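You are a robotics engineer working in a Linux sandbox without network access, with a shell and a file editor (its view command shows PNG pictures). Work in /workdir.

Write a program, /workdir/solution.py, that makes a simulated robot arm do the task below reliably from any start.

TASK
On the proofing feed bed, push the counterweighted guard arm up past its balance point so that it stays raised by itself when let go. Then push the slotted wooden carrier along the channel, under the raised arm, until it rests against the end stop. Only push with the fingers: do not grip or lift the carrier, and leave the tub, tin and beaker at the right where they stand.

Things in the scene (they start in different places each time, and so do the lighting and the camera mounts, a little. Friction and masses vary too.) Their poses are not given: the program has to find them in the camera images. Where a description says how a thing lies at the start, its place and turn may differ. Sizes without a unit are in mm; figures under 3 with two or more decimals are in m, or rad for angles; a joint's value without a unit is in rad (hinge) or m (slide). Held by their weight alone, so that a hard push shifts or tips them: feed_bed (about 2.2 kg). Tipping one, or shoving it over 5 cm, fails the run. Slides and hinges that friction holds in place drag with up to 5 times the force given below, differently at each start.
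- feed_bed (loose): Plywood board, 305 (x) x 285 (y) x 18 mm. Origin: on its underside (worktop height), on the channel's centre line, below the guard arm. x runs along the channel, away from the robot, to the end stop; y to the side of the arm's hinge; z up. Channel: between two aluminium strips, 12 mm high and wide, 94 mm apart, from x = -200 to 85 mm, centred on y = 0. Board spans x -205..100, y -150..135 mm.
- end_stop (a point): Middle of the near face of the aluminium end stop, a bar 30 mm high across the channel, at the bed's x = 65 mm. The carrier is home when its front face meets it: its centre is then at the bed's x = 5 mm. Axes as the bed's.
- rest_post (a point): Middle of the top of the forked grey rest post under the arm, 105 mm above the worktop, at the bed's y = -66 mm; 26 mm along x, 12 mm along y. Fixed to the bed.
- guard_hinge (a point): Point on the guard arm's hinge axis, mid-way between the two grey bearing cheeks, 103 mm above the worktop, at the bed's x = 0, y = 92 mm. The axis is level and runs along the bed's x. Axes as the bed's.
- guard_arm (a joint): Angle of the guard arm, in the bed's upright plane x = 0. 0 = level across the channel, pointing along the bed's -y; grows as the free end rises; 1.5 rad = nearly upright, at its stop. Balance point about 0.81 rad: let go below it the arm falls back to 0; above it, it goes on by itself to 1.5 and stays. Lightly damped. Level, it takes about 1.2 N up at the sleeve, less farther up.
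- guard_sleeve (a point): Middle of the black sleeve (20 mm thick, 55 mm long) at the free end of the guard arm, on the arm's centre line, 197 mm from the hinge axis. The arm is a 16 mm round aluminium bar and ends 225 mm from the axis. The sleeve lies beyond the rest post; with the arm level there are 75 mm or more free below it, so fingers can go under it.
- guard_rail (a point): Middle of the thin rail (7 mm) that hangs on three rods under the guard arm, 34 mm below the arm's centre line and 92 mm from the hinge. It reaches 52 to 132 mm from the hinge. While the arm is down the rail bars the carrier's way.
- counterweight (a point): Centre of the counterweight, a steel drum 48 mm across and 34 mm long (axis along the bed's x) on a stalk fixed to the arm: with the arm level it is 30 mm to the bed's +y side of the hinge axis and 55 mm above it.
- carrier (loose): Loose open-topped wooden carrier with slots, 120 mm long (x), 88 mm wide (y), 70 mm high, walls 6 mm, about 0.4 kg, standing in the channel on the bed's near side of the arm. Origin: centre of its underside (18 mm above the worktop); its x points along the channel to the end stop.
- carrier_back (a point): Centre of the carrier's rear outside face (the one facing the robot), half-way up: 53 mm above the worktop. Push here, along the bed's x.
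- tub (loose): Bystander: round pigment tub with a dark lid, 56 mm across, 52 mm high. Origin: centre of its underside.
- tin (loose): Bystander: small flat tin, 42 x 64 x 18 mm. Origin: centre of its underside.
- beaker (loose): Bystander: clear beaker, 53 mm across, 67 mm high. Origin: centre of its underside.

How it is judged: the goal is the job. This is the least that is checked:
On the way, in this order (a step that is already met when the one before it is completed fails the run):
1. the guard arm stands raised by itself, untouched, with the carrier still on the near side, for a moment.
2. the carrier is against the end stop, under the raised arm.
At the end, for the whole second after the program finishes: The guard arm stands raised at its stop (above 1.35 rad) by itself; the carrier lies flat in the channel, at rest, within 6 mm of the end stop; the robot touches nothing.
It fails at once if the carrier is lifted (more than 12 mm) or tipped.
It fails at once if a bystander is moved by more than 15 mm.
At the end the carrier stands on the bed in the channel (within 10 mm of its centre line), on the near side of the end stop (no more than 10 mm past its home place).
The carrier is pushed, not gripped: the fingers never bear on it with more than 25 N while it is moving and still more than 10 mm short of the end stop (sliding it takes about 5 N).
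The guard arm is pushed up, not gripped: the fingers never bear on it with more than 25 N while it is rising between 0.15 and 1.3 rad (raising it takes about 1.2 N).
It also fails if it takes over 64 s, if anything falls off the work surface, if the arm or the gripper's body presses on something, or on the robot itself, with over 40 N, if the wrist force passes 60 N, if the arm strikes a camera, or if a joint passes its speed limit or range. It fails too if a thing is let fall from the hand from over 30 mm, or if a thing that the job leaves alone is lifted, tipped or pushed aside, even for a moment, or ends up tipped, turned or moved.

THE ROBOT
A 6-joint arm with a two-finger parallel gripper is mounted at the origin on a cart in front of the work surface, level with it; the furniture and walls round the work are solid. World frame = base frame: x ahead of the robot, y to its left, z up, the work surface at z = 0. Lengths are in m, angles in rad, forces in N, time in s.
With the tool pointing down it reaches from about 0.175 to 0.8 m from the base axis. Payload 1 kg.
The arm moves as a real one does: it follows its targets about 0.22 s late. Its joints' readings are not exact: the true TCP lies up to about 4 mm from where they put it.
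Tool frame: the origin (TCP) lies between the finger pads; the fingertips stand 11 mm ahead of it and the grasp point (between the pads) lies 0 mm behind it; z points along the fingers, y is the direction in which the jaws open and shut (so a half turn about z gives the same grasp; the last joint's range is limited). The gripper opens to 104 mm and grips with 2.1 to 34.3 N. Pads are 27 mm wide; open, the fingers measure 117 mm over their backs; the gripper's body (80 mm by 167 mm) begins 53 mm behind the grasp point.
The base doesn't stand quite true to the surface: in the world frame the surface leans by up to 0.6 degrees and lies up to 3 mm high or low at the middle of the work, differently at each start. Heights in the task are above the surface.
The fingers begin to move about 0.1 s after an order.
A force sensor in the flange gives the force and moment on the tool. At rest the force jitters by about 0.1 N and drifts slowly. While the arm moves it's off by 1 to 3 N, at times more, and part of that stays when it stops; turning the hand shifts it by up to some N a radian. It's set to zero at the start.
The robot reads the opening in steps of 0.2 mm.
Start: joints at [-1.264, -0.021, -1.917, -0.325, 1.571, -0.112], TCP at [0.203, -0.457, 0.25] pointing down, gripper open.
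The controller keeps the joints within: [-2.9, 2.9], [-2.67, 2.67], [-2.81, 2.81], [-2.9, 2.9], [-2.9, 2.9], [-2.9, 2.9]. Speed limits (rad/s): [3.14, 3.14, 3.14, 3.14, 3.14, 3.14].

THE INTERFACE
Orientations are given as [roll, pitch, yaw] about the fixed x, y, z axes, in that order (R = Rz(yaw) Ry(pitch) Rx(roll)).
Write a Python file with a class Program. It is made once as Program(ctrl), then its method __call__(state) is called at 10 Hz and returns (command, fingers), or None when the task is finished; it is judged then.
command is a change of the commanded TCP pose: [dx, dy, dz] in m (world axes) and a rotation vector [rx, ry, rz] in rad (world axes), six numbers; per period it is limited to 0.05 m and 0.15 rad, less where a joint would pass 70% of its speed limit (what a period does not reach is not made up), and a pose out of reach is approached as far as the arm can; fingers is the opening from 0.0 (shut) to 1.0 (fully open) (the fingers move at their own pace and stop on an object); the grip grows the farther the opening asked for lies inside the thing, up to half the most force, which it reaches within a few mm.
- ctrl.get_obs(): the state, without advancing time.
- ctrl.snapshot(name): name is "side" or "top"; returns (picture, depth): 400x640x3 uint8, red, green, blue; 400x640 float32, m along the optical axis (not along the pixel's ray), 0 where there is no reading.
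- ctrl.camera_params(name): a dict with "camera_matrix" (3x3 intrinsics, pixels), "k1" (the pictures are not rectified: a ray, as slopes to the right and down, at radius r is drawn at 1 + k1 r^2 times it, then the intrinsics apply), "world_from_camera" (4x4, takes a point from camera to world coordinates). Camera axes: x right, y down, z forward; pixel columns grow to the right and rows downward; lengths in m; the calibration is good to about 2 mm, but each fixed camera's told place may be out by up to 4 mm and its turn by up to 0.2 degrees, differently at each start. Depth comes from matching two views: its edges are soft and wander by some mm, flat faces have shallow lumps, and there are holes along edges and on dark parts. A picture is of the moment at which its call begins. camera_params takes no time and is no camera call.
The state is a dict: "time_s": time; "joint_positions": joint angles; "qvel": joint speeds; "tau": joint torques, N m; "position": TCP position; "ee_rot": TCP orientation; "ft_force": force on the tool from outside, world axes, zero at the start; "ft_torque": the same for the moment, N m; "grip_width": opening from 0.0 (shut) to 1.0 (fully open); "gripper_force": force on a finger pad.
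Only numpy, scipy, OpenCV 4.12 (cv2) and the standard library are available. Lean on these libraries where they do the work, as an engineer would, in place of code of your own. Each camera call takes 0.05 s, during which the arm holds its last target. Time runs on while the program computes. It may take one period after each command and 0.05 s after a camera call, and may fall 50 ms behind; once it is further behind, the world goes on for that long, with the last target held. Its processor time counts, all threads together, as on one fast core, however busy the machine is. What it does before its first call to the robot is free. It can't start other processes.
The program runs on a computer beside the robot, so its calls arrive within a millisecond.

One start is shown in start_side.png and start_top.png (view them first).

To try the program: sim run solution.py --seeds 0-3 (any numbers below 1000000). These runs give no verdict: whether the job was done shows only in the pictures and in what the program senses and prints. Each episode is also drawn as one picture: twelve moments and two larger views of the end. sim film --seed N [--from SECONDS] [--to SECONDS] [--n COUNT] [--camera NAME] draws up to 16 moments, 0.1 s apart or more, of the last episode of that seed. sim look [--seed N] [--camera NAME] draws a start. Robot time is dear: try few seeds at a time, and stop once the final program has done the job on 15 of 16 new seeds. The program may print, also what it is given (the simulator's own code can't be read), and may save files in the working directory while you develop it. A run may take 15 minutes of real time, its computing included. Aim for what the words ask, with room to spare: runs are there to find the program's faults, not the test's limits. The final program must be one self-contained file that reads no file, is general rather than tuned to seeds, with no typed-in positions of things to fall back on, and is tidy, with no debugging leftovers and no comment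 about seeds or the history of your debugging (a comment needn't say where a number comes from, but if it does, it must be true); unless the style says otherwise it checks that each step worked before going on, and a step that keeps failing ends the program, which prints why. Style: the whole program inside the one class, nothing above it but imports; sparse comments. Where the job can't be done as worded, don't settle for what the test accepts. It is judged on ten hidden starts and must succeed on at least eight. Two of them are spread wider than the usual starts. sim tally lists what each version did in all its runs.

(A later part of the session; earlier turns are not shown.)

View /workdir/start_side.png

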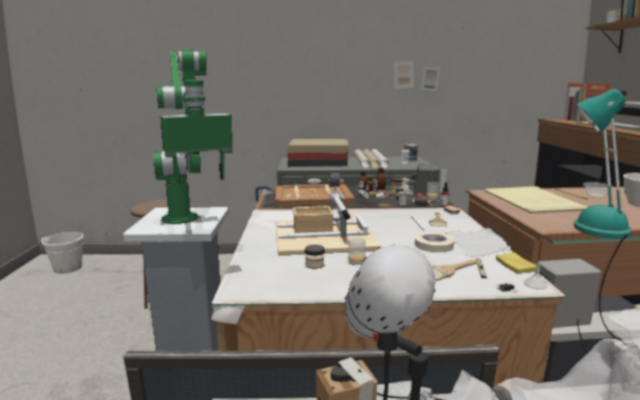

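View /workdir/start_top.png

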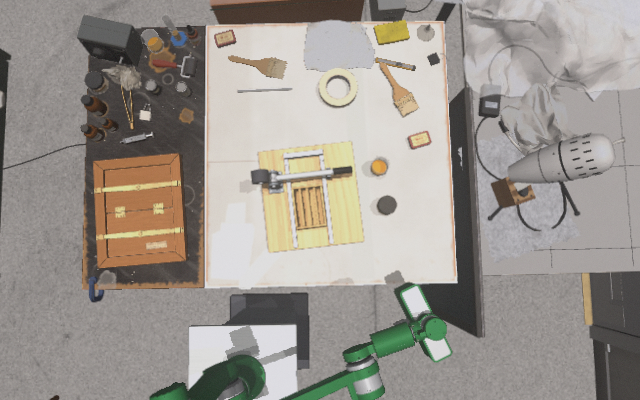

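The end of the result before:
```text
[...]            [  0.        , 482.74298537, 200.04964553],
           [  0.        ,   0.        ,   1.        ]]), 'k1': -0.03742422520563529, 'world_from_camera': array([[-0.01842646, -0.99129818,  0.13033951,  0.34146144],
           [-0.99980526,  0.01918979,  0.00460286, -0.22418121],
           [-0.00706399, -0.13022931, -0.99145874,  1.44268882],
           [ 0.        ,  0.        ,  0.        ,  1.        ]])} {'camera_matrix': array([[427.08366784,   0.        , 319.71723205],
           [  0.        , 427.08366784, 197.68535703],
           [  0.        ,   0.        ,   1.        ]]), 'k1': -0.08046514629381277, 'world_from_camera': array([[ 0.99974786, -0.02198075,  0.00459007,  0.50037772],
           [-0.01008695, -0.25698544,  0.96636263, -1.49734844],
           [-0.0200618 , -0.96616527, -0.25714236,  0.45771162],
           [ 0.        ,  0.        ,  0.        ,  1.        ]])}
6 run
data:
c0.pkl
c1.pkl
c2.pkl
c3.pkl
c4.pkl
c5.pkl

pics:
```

```bash
cd /workdir; cat > viz.py <<'E'
import numpy as np,cv2,pickle
def cloud(dep,p):
    K=p['camera_matrix'];v,u=np.mgrid[:400,:640]
    n=cv2.undistortPoints(np.stack([u,v],-1).reshape(-1,1,2).astype(float),K,np.array([p['k1'],0,0,0])).reshape(400,640,2)
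    P=np.dstack([n*dep[...,None],dep]);T=p['world_from_camera']
    return P@T[:3,:3].T+T[:3,3]
if __name__=='__main__':
  rows=[]
  for i in range(6):
    d=pickle.load(open(f'data/c{i}.pkl','rb'))
    im,dep=d['top'][0]
    P=cloud(dep,d['top_p'])
    h=cv2.applyColorMap(np.clip((P[...,2]+.01)/.2*255,0,255).astype(np.uint8),cv2.COLORMAP_TURBO);h[dep==0]=0
    s=np.s_[110:290,220:430]
    rows.append(np.vstack([cv2.resize(x[s],None,fx=3,fy=3,interpolation=cv2.INTER_NEAREST) for x in (im[...,::-1],h)]))
    D=np.array([x[1] for x in d['top']]);ok=(D>0).all(0);print(np.median(D.std(0)[ok]))
  cv2.imwrite('a.png',np.hstack(rows[:3]));cv2.imwrite('b.png',np.hstack(rows[3:]))
  im,dep=d['side'][0];P=cloud(dep,d['side_p'])
  h=cv2.applyColorMap(np.clip((P[...,1]+.3)/.6*255,0,255).astype(np.uint8),cv2.COLORMAP_TURBO);h[dep==0]=0
  cv2.imwrite('c.png',np.hstack([cv2.resize(x[150:300,240:420],None,fx=5,fy=5,interpolation=cv2.INTER_NEAREST) for x in (im[...,::-1],h)]))
E
python3 viz.py
```

View /workdir/a.png

View /workdir/b.png

View /workdir/c.png

```text
0.0035069475
0.0036863957
0.0035226159
0.0036077253
0.0036393357
0.0034560496
```

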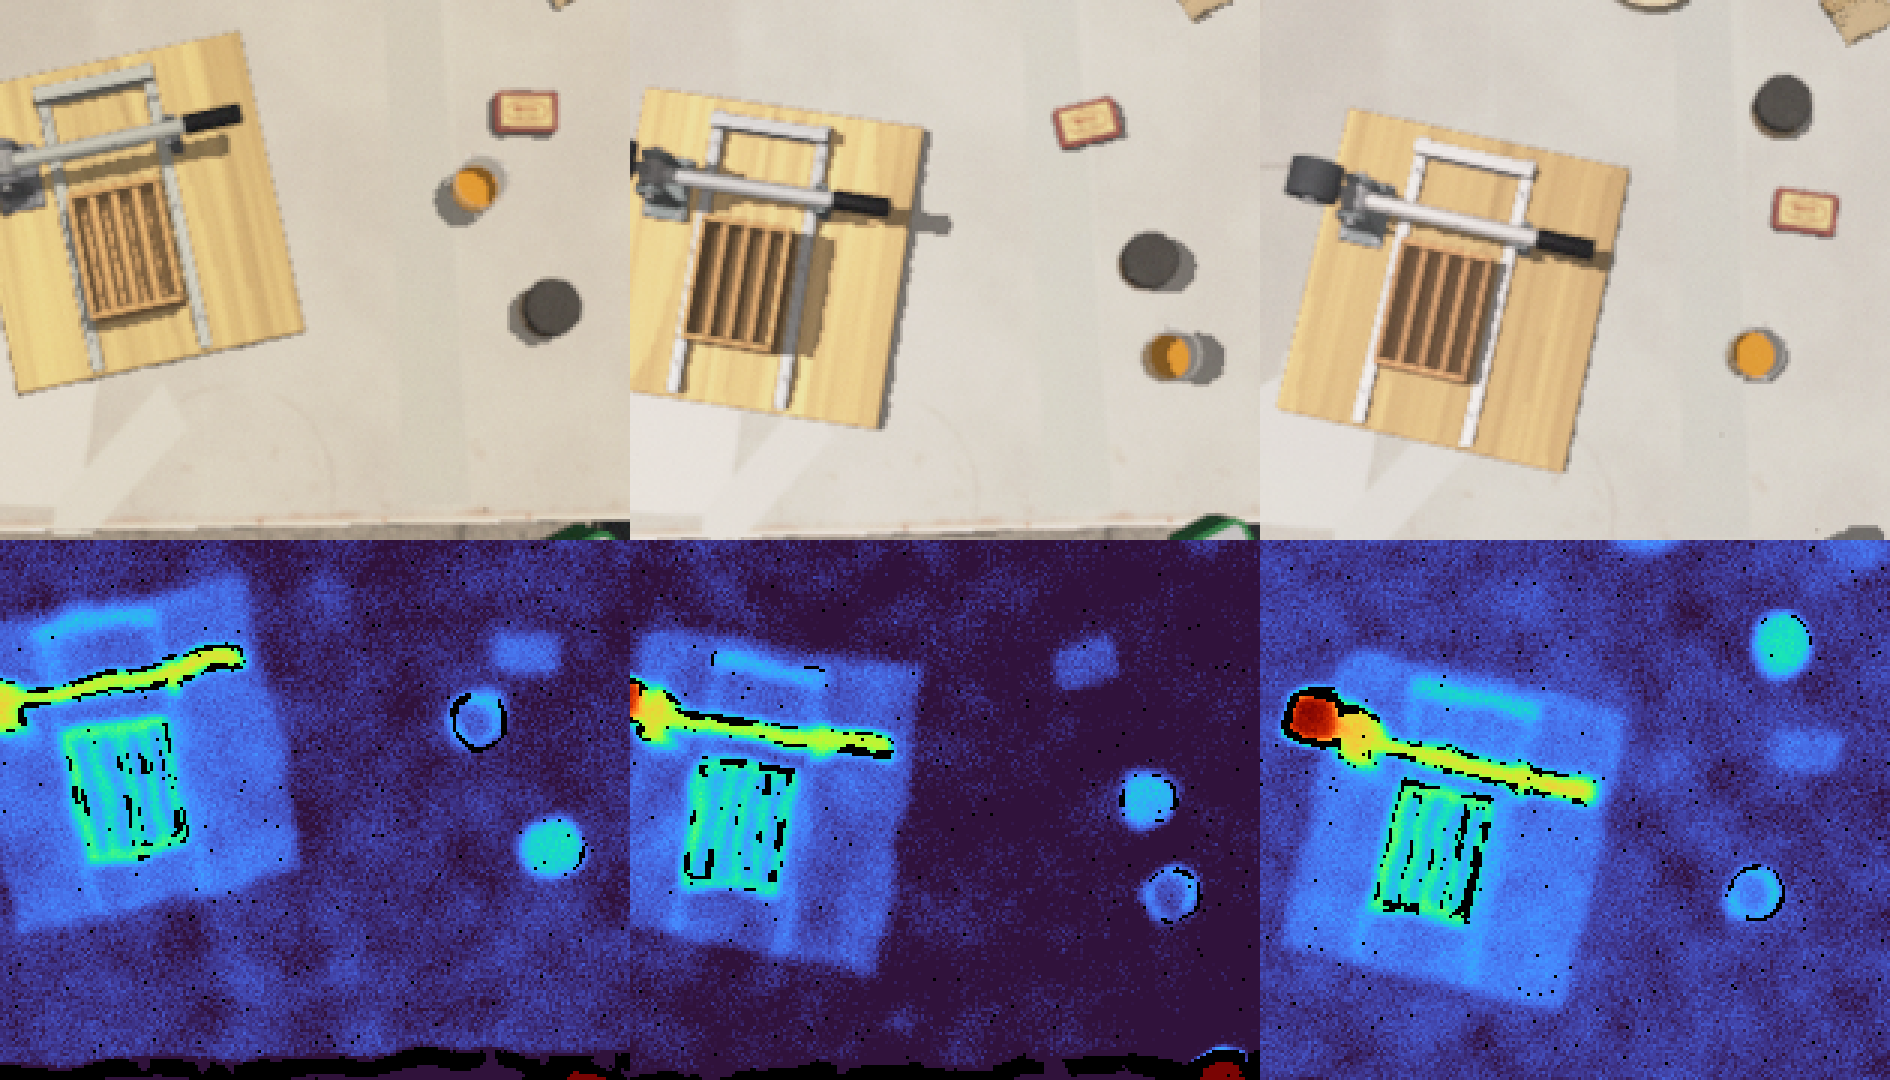

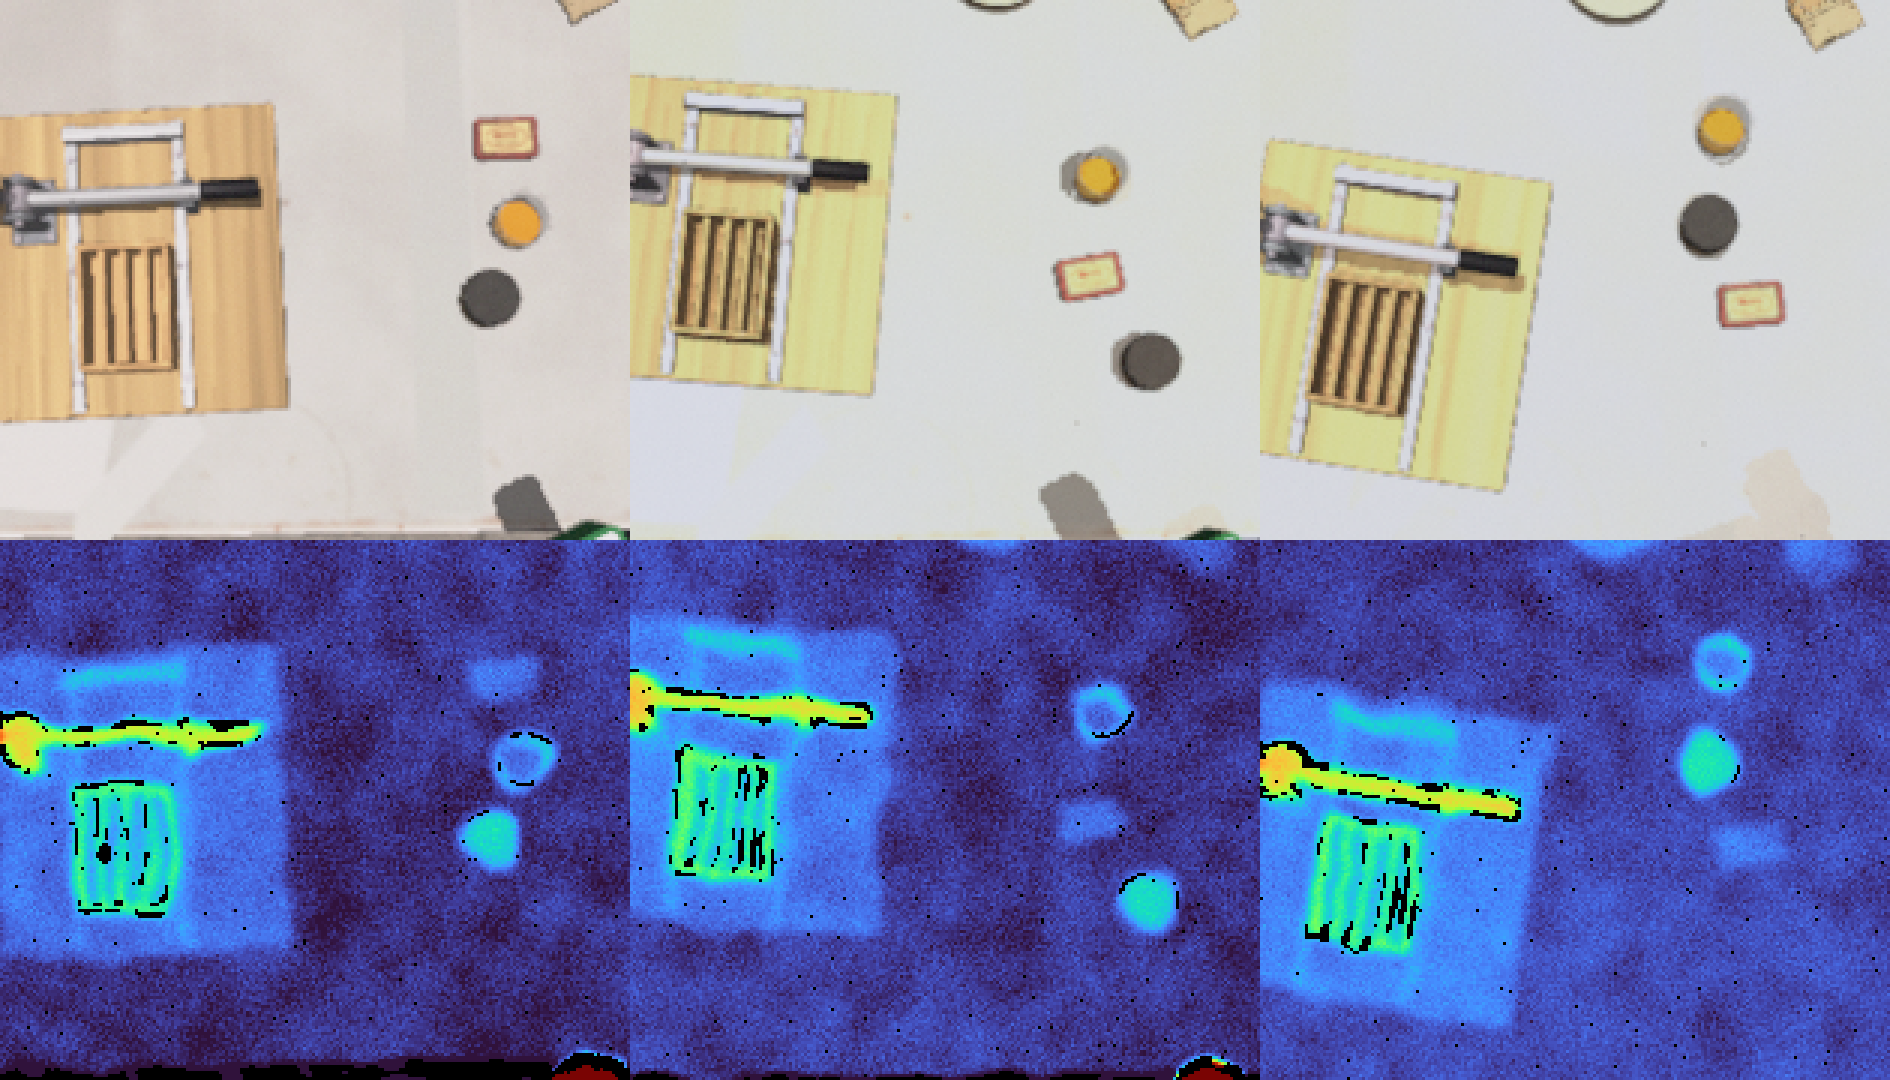

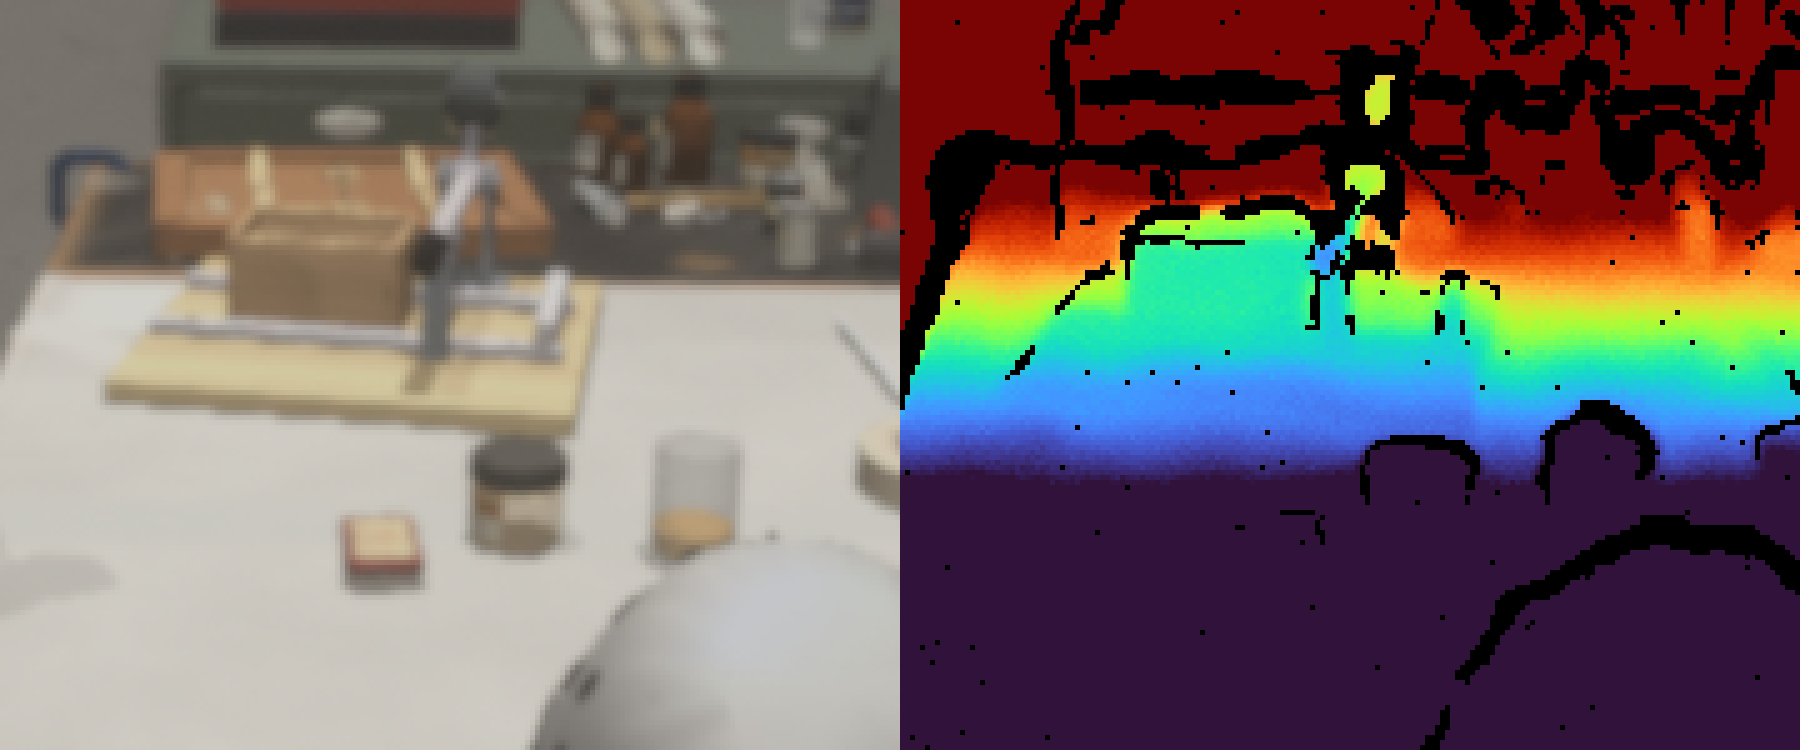

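```bash
cd /workdir; cat > clr.py <<'E'
import numpy as np, itertools
from scipy.spatial.transform import Rotation as Ro
def boxd(P,lo,hi):
    q=np.maximum(lo-P,P-hi); return np.linalg.norm(np.maximum(q,0),axis=-1)+np.minimum(q.max(-1),0)
def bp(lo,hi,s=5):
    return np.stack(np.meshgrid(*[np.linspace(a,b,int((b-a)/s)+2) for a,b in zip(lo,hi)]),-1).reshape(-1,3)
car=bp((-200,-47,80),(-10,47,88));post=bp((-13,-72,18),(13,-60,112));board=bp((-205,-150,17),(100,135,18),10)
B=(np.array([-40,-83.5,-140]),np.array([40,83.5,-53]));F=(np.array([-13.5,-8,-53]),np.array([13.5,8,11]))
def arm(t,r): return np.array([0,92,103])+np.outer(r,[0,-np.cos(t),np.sin(t)])
for psi,tilt,rc,back in itertools.product((0,15,25,35),(40,50,60),(200,),(10,16)):
    R=Ro.from_euler('xyz',[180,-tilt,psi],degrees=True).as_matrix()
    out=[]
    for t in (0,.3,.6,.9,1.1):
        n=np.array([0,np.sin(t),np.cos(t)])
        for g in np.arange(70,0,-.5):
            p=arm(t,[rc])[0]-g*n+R[:,2]*back
            S=(arm(t,np.linspace(170,225,40))-p)@R
            d=boxd(S,*F)
            if d.min()<10:break
        k=d.argmin()
        out.append(f'g{g:.0f} z{S[k,2]:.0f} r{170+k*55/39:.0f} b{boxd((arm(t,np.linspace(0,225,90))-p)@R,*B).min()-10:.0f}')
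        if t==0:
            p=p-15*n
            o=[min(boxd((X-p)@R,*B).min(),boxd((X-p)@R,*F).min()).round() for X in (car,post,board)]
    print(psi,tilt,rc,back,*o,' | '.join(out))
E
python3 clr.py; python3 -c "
import cv2
a=cv2.imread('start_side.png')[40:240,130:260];b=cv2.imread('start_top.png')[200:400,330:460]
cv2.imwrite('a.png',cv2.resize(cv2.hconcat([a,b]),None,fx=5,fy=5,interpolation=cv2.INTER_CUBIC))"
```

View /workdir/a.png

```text
0 40 200 10 -20.0 -11.0 9.0 g36 z-38 r193 b5 | g38 z-38 r201 b-0 | g36 z-37 r209 b-0 | g32 z-35 r217 b3 | g28 z-34 r221 b6
0 40 200 16 -22.0 -14.0 6.0 g36 z-44 r193 b-1 | g38 z-44 r201 b-6 | g36 z-43 r209 b-6 | g32 z-41 r217 b-3 | g28 z-40 r221 b0
0 50 200 10 -22.0 -2.0 16.0 g30 z-30 r193 b13 | g32 z-30 r200 b9 | g31 z-29 r207 b7 | g28 z-27 r212 b9 | g26 z-26 r215 b11
0 50 200 16 -23.0 -7.0 12.0 g30 z-36 r193 b7 | g32 z-36 r200 b3 | g31 z-35 r207 b1 | g28 z-33 r212 b3 | g26 z-32 r215 b5
0 60 200 10 -23.0 6.0 21.0 g27 z-24 r193 b19 | g28 z-23 r198 b16 | g28 z-23 r204 b14 | g26 z-21 r208 b15 | g24 z-20 r211 b16
0 60 200 16 -23.0 0.0 18.0 g27 z-30 r193 b13 | g28 z-29 r198 b10 | g28 z-29 r204 b8 | g26 z-27 r208 b9 | g24 z-26 r211 b10
15 40 200 10 -10.0 -4.0 6.0 g39 z-42 r211 b-1 | g34 z-34 r202 b-0 | g33 z-33 r209 b1 | g29 z-31 r215 b5 | g26 z-28 r217 b9
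15 40 200 16 -12.0 -6.0 3.0 g39 z-48 r211 b-7 | g34 z-40 r202 b-6 | g33 z-39 r209 b-5 | g29 z-37 r215 b-1 | g26 z-34 r217 b3
15 50 200 10 -9.0 4.0 14.0 g32 z-33 r209 b7 | g30 z-27 r200 b7 | g29 z-25 r205 b8 | g26 z-22 r209 b11 | g24 z-21 r212 b14
15 50 200 16 -11.0 1.0 10.0 g32 z-39 r209 b1 | g30 z-33 r200 b1 | g29 z-31 r205 b2 | g26 z-28 r209 b5 | g24 z-27 r212 b8
15 60 200 10 -8.0 15.0 20.0 g28 z-26 r209 b13 | g27 z-20 r198 b13 | g27 z-19 r202 b14 | g26 z-17 r207 b16 | g24 z-16 r209 b19
15 60 200 16 -9.0 9.0 17.0 g28 z-32 r209 b7 | g27 z-26 r198 b7 | g27 z-25 r202 b8 | g26 z-23 r207 b10 | g24 z-22 r209 b13
25 40 200 10 -4.0 2.0 4.0 g42 z-45 r212 b-6 | g36 z-45 r222 b-3 | g32 z-31 r209 b1 | g28 z-27 r212 b6 | g26 z-24 r214 b10
25 40 200 16 -7.0 -2.0 1.0 g42 z-51 r212 b-12 | g36 z-51 r222 b-9 | g32 z-37 r209 b-5 | g28 z-33 r212 b0 | g26 z-30 r214 b4
25 50 200 10 -1.0 11.0 12.0 g34 z-36 r212 b3 | g30 z-35 r219 b5 | g28 z-23 r205 b8 | g26 z-19 r208 b12 | g24 z-17 r209 b15
25 50 200 16 -3.0 6.0 8.0 g34 z-42 r212 b-3 | g30 z-41 r219 b-1 | g28 z-29 r205 b2 | g26 z-25 r208 b6 | g24 z-23 r209 b9
25 60 200 10 1.0 19.0 18.0 g30 z-29 r211 b9 | g26 z-19 r198 b11 | g26 z-17 r202 b13 | g25 z-14 r205 b17 | g24 z-12 r207 b20
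25 60 200 16 -2.0 15.0 16.0 g30 z-35 r211 b3 | g26 z-25 r198 b5 | g26 z-23 r202 b7 | g25 z-20 r205 b11 | g24 z-18 r207 b14
35 40 200 10 0.0 7.0 2.0 g45 z-50 r215 b-11 | g39 z-49 r225 b-6 | g30 z-30 r209 b2 | g27 z-24 r211 b7 | g25 z-19 r209 b11
35 40 200 16 -3.0 3.0 -1.0 g44 z-55 r214 b-16 | g38 z-54 r225 b-11 | g30 z-36 r209 b-4 | g27 z-30 r211 b1 | g25 z-25 r209 b5
35 50 200 10 7.0 15.0 10.0 g36 z-40 r215 b-1 | g31 z-39 r222 b3 | g27 z-20 r204 b7 | g26 z-15 r205 b12 | g24 z-12 r205 b16
35 50 200 16 3.0 13.0 6.0 g36 z-46 r215 b-7 | g31 z-45 r222 b-3 | g27 z-26 r204 b1 | g26 z-21 r205 b6 | g24 z-18 r205 b10
35 60 200 10 10.0 15.0 17.0 g31 z-32 r214 b5 | g26 z-30 r218 b9 | g26 z-14 r201 b12 | g25 z-10 r202 b17 | g24 z-7 r204 b22
35 60 200 16 7.0 14.0 14.0 g31 z-38 r214 b-1 | g26 z-36 r218 b3 | g26 z-20 r201 b6 | g25 z-16 r202 b11 | g24 z-13 r204 b16
```

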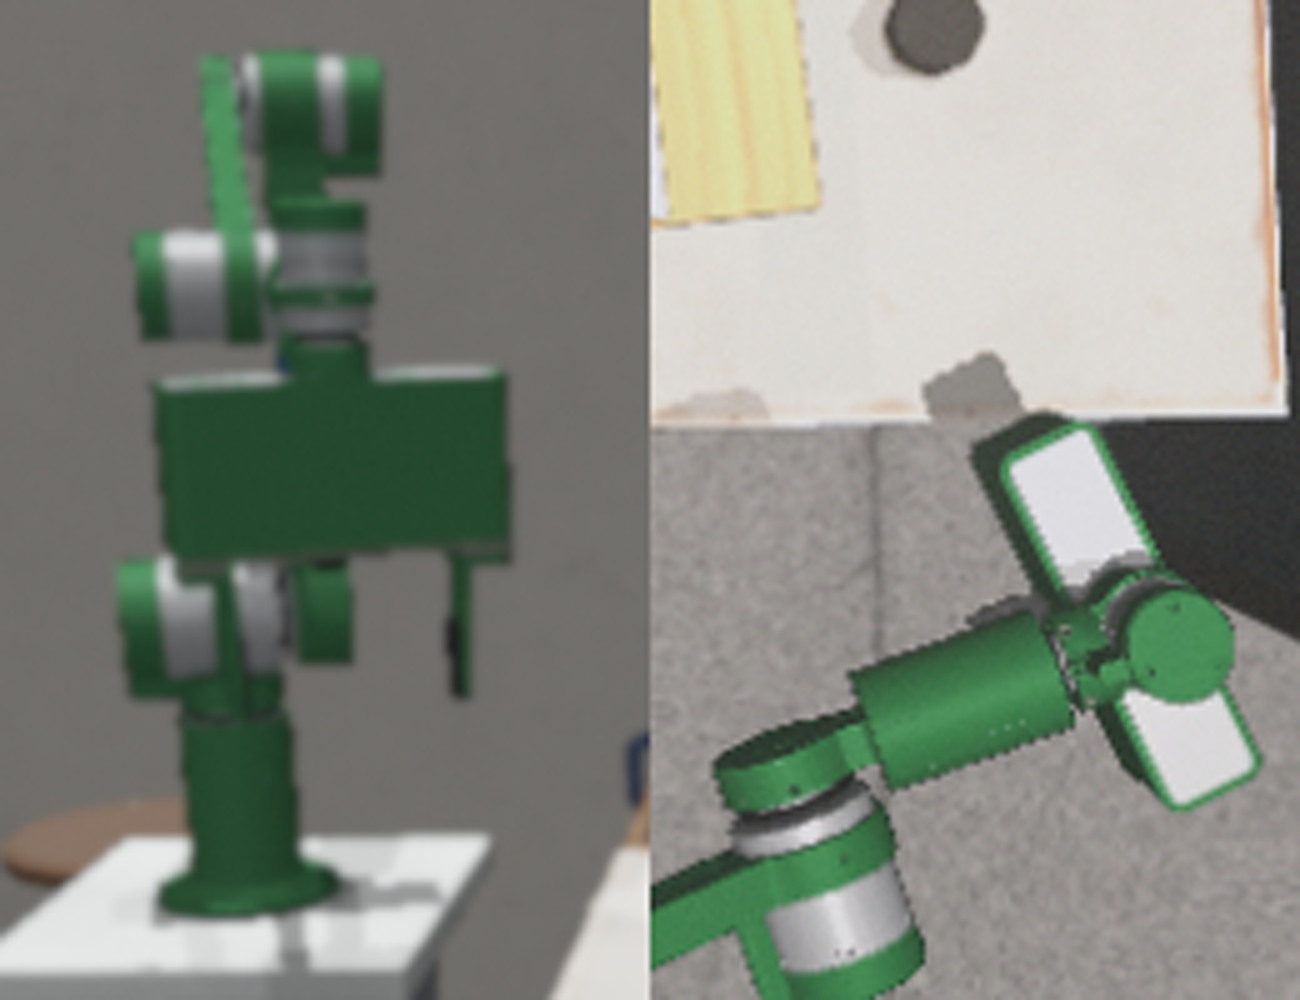

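```bash
cd /workdir; cat > probe.py <<'E'
import numpy as np, pickle
from scipy.spatial.transform import Rotation as Ro
class Program:
    def __init__(s, ctrl):
        s.c=ctrl;o=ctrl.get_obs();s.p=o['position'].copy();s.R=Ro.from_euler('xyz',o['ee_rot']);s.log=[];s.im=[];s.g=s.run();s.f=1.
    def go(s,p,R,n):
        dp=np.array(p)-s.p;dr=(R*s.R.inv()).as_rotvec();u=np.linspace(0,1,n+1);u=u*u*(3-2*u)
        for k in np.diff(u):
            s.p=s.p+dp*k;s.R=Ro.from_rotvec(dr*k)*s.R
            yield np.r_[dp*k,dr*k],s.f
        for _ in range(10): yield np.zeros(6),s.f
        print(s.p,s.st['position']-s.p,(Ro.from_euler('xyz',s.st['ee_rot'])*s.R.inv()).as_rotvec().round(3),s.st['joint_positions'].round(2),s.st['ft_force'].round(1))
        s.im.append([s.c.snapshot(n) for n in('side','top')])
    def run(s):
        A=lambda t,y,r:Ro.from_euler('zxyz',[r,180,-t,y],degrees=True)
        yield from s.go([.4,-.2,.32],A(30,0,90),25)
        yield from s.go([.45,-.1,.3],A(65,15,90),20)
        yield from s.go([.45,-.05,.36],A(80,-15,90),20)
        s.f=0.
        yield from s.go([.35,0,.22],A(25,0,0),25)
        pickle.dump((s.log,s.im),open('/workdir/probe.pkl','wb'))
    def __call__(s,st):
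        s.st=st;s.log.append((st,s.p.copy()));return next(s.g,None)
E
sim run probe.py --seeds 0; python3 - <<'E'
import pickle,numpy as np,cv2
from scipy.optimize import least_squares
from scipy.spatial.transform import Rotation as Ro
log,im=pickle.load(open('probe.pkl','rb'))
cv2.imwrite('a.png',np.vstack([np.hstack([cv2.resize(x[0][0][0:300,120:420,::-1],(480,480)) for x in im]),np.hstack([cv2.resize(x[1][0][100:400,160:460,::-1],(480,480)) for x in im])]))
Q=np.array([l[0]['joint_positions'] for l in log]);P=np.array([l[0]['position'] for l in log]);Z=Ro.from_euler('xyz',[l[0]['ee_rot'] for l in log]).as_matrix()[:,:,2]
print(Q[::12].round(2),Z[::12].round(2))
import itertools
for s2,s3,s4 in itertools.product((1,),(1,-1),(1,-1)):
    a=[Q[:,1]*s2,Q[:,1]*s2+Q[:,2]*s3,Q[:,1]*s2+Q[:,2]*s3+Q[:,3]*s4]
    e=np.c_[np.cos(Q[:,0]),np.sin(Q[:,0]),0*Q[:,0]];l=np.c_[-e[:,1],e[:,0],e[:,2]];z=np.array([0,0,1.])+0*e
    cols=[z,l,Z]+[f for t in a for f in (e*np.sin(t)[:,None]+z*np.cos(t)[:,None],)]+[e*np.cos(a[1])[:,None]-z*np.sin(a[1])[:,None]]
    A=np.stack([c.ravel() for c in cols],1);x=np.linalg.lstsq(A,P.ravel(),rcond=None)[0];print(s2,s3,s4,x.round(4),np.abs(A@x-P.ravel()).max())
print(np.array([l[0]['ft_force'] for l in log])[::3].round(1))
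E
```

View /workdir/a.png

```text
seed 0: stopped at 0.00 s: the program stopped with an error, or used up its computing time (0.0 s)
  peaks (forces smoothed over 0.04 s; joint_speed as a share of its limit): {'wrist_N': 0.0, 'joint_speed': 0.0}
  printed:
    Traceback (most recent call last):
      File "/workdir/probe.py", line 23, in __call__
        s.st=st;s.log.append((st,s.p.copy()));return next(s.g,None)
                                                     ~~~~^^^^^^^^^^
      File "/workdir/probe.py", line 16, in run
        yield from s.go([.4,-.2,.32],A(30,0,90),25)
                                     ~^^^^^^^^^
      File "/workdir/probe.py", line 15, in <lambda>
        A=lambda t,y,r:Ro.from_euler('zxyz',[r,180,-t,y],degrees=True)
                       ~~~~~~~~~~~~~^^^^^^^^^^^^^^^^^^^^^^^^^^^^^^^^^^
      File "scipy/spatial/transform/_rotation.pyx", line 1413, in scipy.spatial.transform._rotation.Rotation.from_euler
    ValueError: Expected axis specification to be a non-empty string of upto 3 characters, got zxyz
1 run
Traceback (most recent call last):
  File "<stdin>", line 4, in <module>
FileNotFoundError: [Errno 2] No such file or directory: 'probe.pkl'
```

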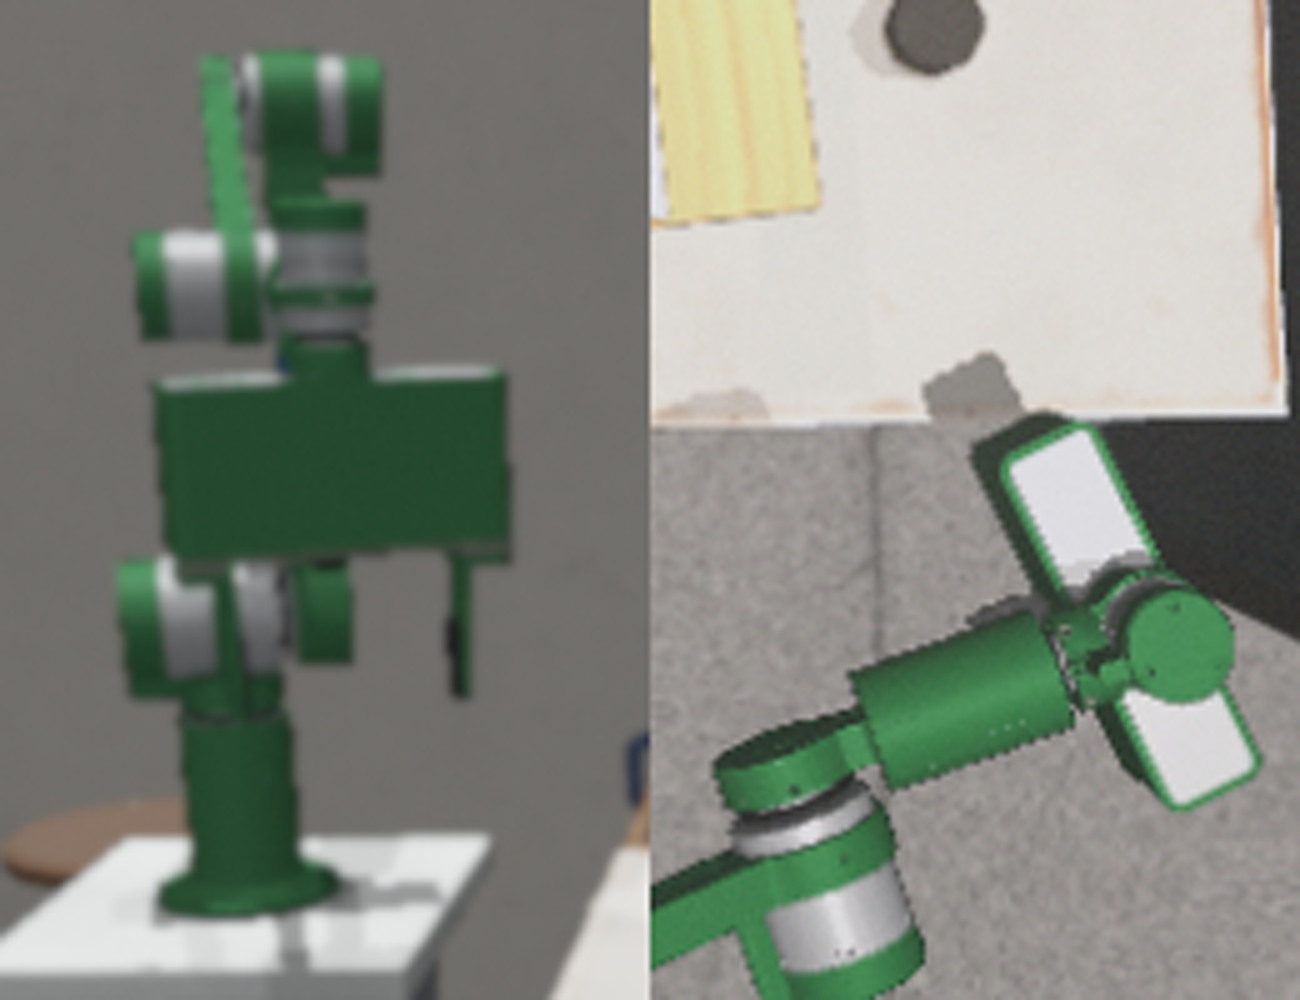

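```bash
cd /workdir; sed -i "s/Ro.from_euler('zxyz',\[r,180,-t,y\],degrees=True)/Ro.from_euler('xyz',[180,-t,y],degrees=True)*Ro.from_euler('z',r,degrees=True)/" probe.py
sim run probe.py --seeds 0; cat > kin.py <<'E'
import pickle,numpy as np,cv2
from scipy.spatial.transform import Rotation as Ro
log,im=pickle.load(open('probe.pkl','rb'))
cv2.imwrite('a.png',np.vstack([np.hstack([cv2.resize(x[0][0][0:300,120:420,::-1],(480,480)) for x in im]),np.hstack([cv2.resize(x[1][0][100:400,160:460,::-1],(480,480)) for x in im])]))
Q=np.array([l[0]['joint_positions'] for l in log]);P=np.array([l[0]['position'] for l in log]);Z=Ro.from_euler('xyz',[l[0]['ee_rot'] for l in log]).as_matrix()[:,:,2]
print(np.c_[Q[::12],Z[::12]].round(2))
import itertools
for s2,s3,s4 in itertools.product((-1,),(1,-1),(1,-1)):
    a=[Q[:,1]*s2,Q[:,1]*s2+Q[:,2]*s3,Q[:,1]*s2+Q[:,2]*s3+Q[:,3]*s4]
    e=np.c_[np.cos(Q[:,0]),np.sin(Q[:,0]),0*Q[:,0]];l=np.c_[-e[:,1],e[:,0],e[:,2]];z=np.array([0,0,1.])+0*e
    cols=[z,e,l,Z]+[f for t in a for f in (e*np.sin(t)[:,None]+z*np.cos(t)[:,None],)]+[e*np.cos(a[1])[:,None]-z*np.sin(a[1])[:,None]]
    A=np.stack([c.ravel() for c in cols],1);x=np.linalg.lstsq(A,P.ravel(),rcond=None)[0];print(s2,s3,s4,x.round(4),np.abs(A@x-P.ravel()).max())
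print(np.array([l[0]['ft_force'] for l in log])[::4].round(1).tolist())
E
python3 kin.py
```

View /workdir/a.png

```text
seed 0: ran (14.7 s)
  peaks (forces smoothed over 0.04 s; joint_speed as a share of its limit): {'wrist_N': 0.71, 'joint_speed': 0.42}
  printed:
    [ 0.4  -0.2   0.32] [-0.00062787 -0.00252244  0.00351961] [-0.008  0.003 -0.007] [-0.74 -0.4  -2.26 -0.7   1.91  0.91] [ 2.8 -1.3  2.1]
    [ 0.45 -0.1   0.3 ] [-0.00062213 -0.00252122  0.00339934] [-0.003  0.002 -0.01 ] [-0.66  0.03 -2.52 -1.9   2.37  1.07] [-0.5 -1.   4.7]
    [ 0.45 -0.05  0.36] [-0.00060823 -0.00254022  0.00343183] [ 0.001  0.002 -0.01 ] [-0.22  0.15 -2.48 -2.45  1.52  1.58] [ 1.4 -2.5  5.2]
    [3.50000000e-01 7.91467586e-18 2.20000000e-01] [-0.00060143 -0.00255546  0.0034087 ] [-0.002 -0.01  -0.003] [-0.22 -0.65 -2.67 -0.89  1.66 -0.2 ] [-6.8 -3.6 -3.1]
seed 0 drawn, picture: /workdir/pics/film_8_0.png
1 run
[[-1.26 -0.02 -1.92 -0.32  1.57 -0.11 -0.    0.01 -1.  ]
 [-1.13 -0.21 -2.04 -0.32  1.74  0.17  0.18  0.02 -0.98]
 [-0.77 -0.4  -2.25 -0.65  1.91  0.84  0.47 -0.   -0.88]
 [-0.74 -0.4  -2.26 -0.7   1.91  0.91  0.5  -0.01 -0.87]
 [-0.71 -0.3  -2.47 -1.25  2.19  0.94  0.75  0.11 -0.65]
 [-0.66  0.03 -2.52 -1.9   2.37  1.07  0.88  0.22 -0.43]
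 [-0.62  0.06 -2.52 -2.05  2.28  1.19  0.91  0.15 -0.39]
 [-0.26  0.14 -2.49 -2.44  1.6   1.56  0.95 -0.23 -0.2 ]
 [-0.22  0.15 -2.48 -2.45  1.52  1.58  0.95 -0.26 -0.18]
 [-0.39 -0.18 -2.68 -1.95  1.93  0.8   0.87  0.02 -0.48]
 [-0.24 -0.64 -2.67 -0.92  1.69 -0.16  0.45  0.01 -0.89]]
-1 1 1 [ 0.2289  0.5228  0.0638  0.168  -0.2788 -0.183   0.1009  0.5126] 0.07467834011068375
-1 1 -1 [ 0.5196  0.2825  0.0566  0.1919 -0.247  -0.1397 -0.0965  0.1541] 0.08483649842855184
-1 -1 1 [ 0.3843  0.3032  0.0783  0.1192  0.1964  0.1872 -0.0049  0.0841] 0.06957370021854678
-1 -1 -1 [ 0.3711  0.2841  0.0761  0.1265  0.2577  0.2272 -0.0188  0.12  ] 0.07424212223563417
[[0.0, 0.0, 0.0], [-1.6, -0.6, 0.5], [-0.5, -0.0, -0.3], [2.1, 0.6, -0.2], [1.7, 0.6, 1.1], [2.2, -1.3, 1.7], [2.5, -1.1, 1.4], [3.0, -1.6, 1.8], [2.8, -1.8, 2.1], [2.6, -1.5, 2.1], [2.7, -2.1, 2.6], [2.1, -1.5, 2.9], [1.4, -1.7, 4.2], [0.8, -1.2, 3.7], [-0.8, -1.4, 4.7], [-0.6, -0.6, 4.8], [-0.4, -0.7, 4.6], [-0.9, -0.6, 4.5], [-0.3, -1.1, 5.2], [0.8, -0.7, 4.7], [0.4, -1.5, 5.1], [1.9, -2.7, 4.4], [1.5, -2.5, 5.2], [1.8, -2.5, 5.0], [1.4, -2.2, 5.0], [2.1, -2.2, 5.7], [2.4, -1.3, 5.1], [-0.7, -1.6, 0.4], [-3.3, -0.8, -3.6], [-4.6, -2.5, -2.5], [-7.4, -2.6, -3.1], [-6.8, -3.3, -2.8], [-6.7, -3.3, -3.0]]
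```

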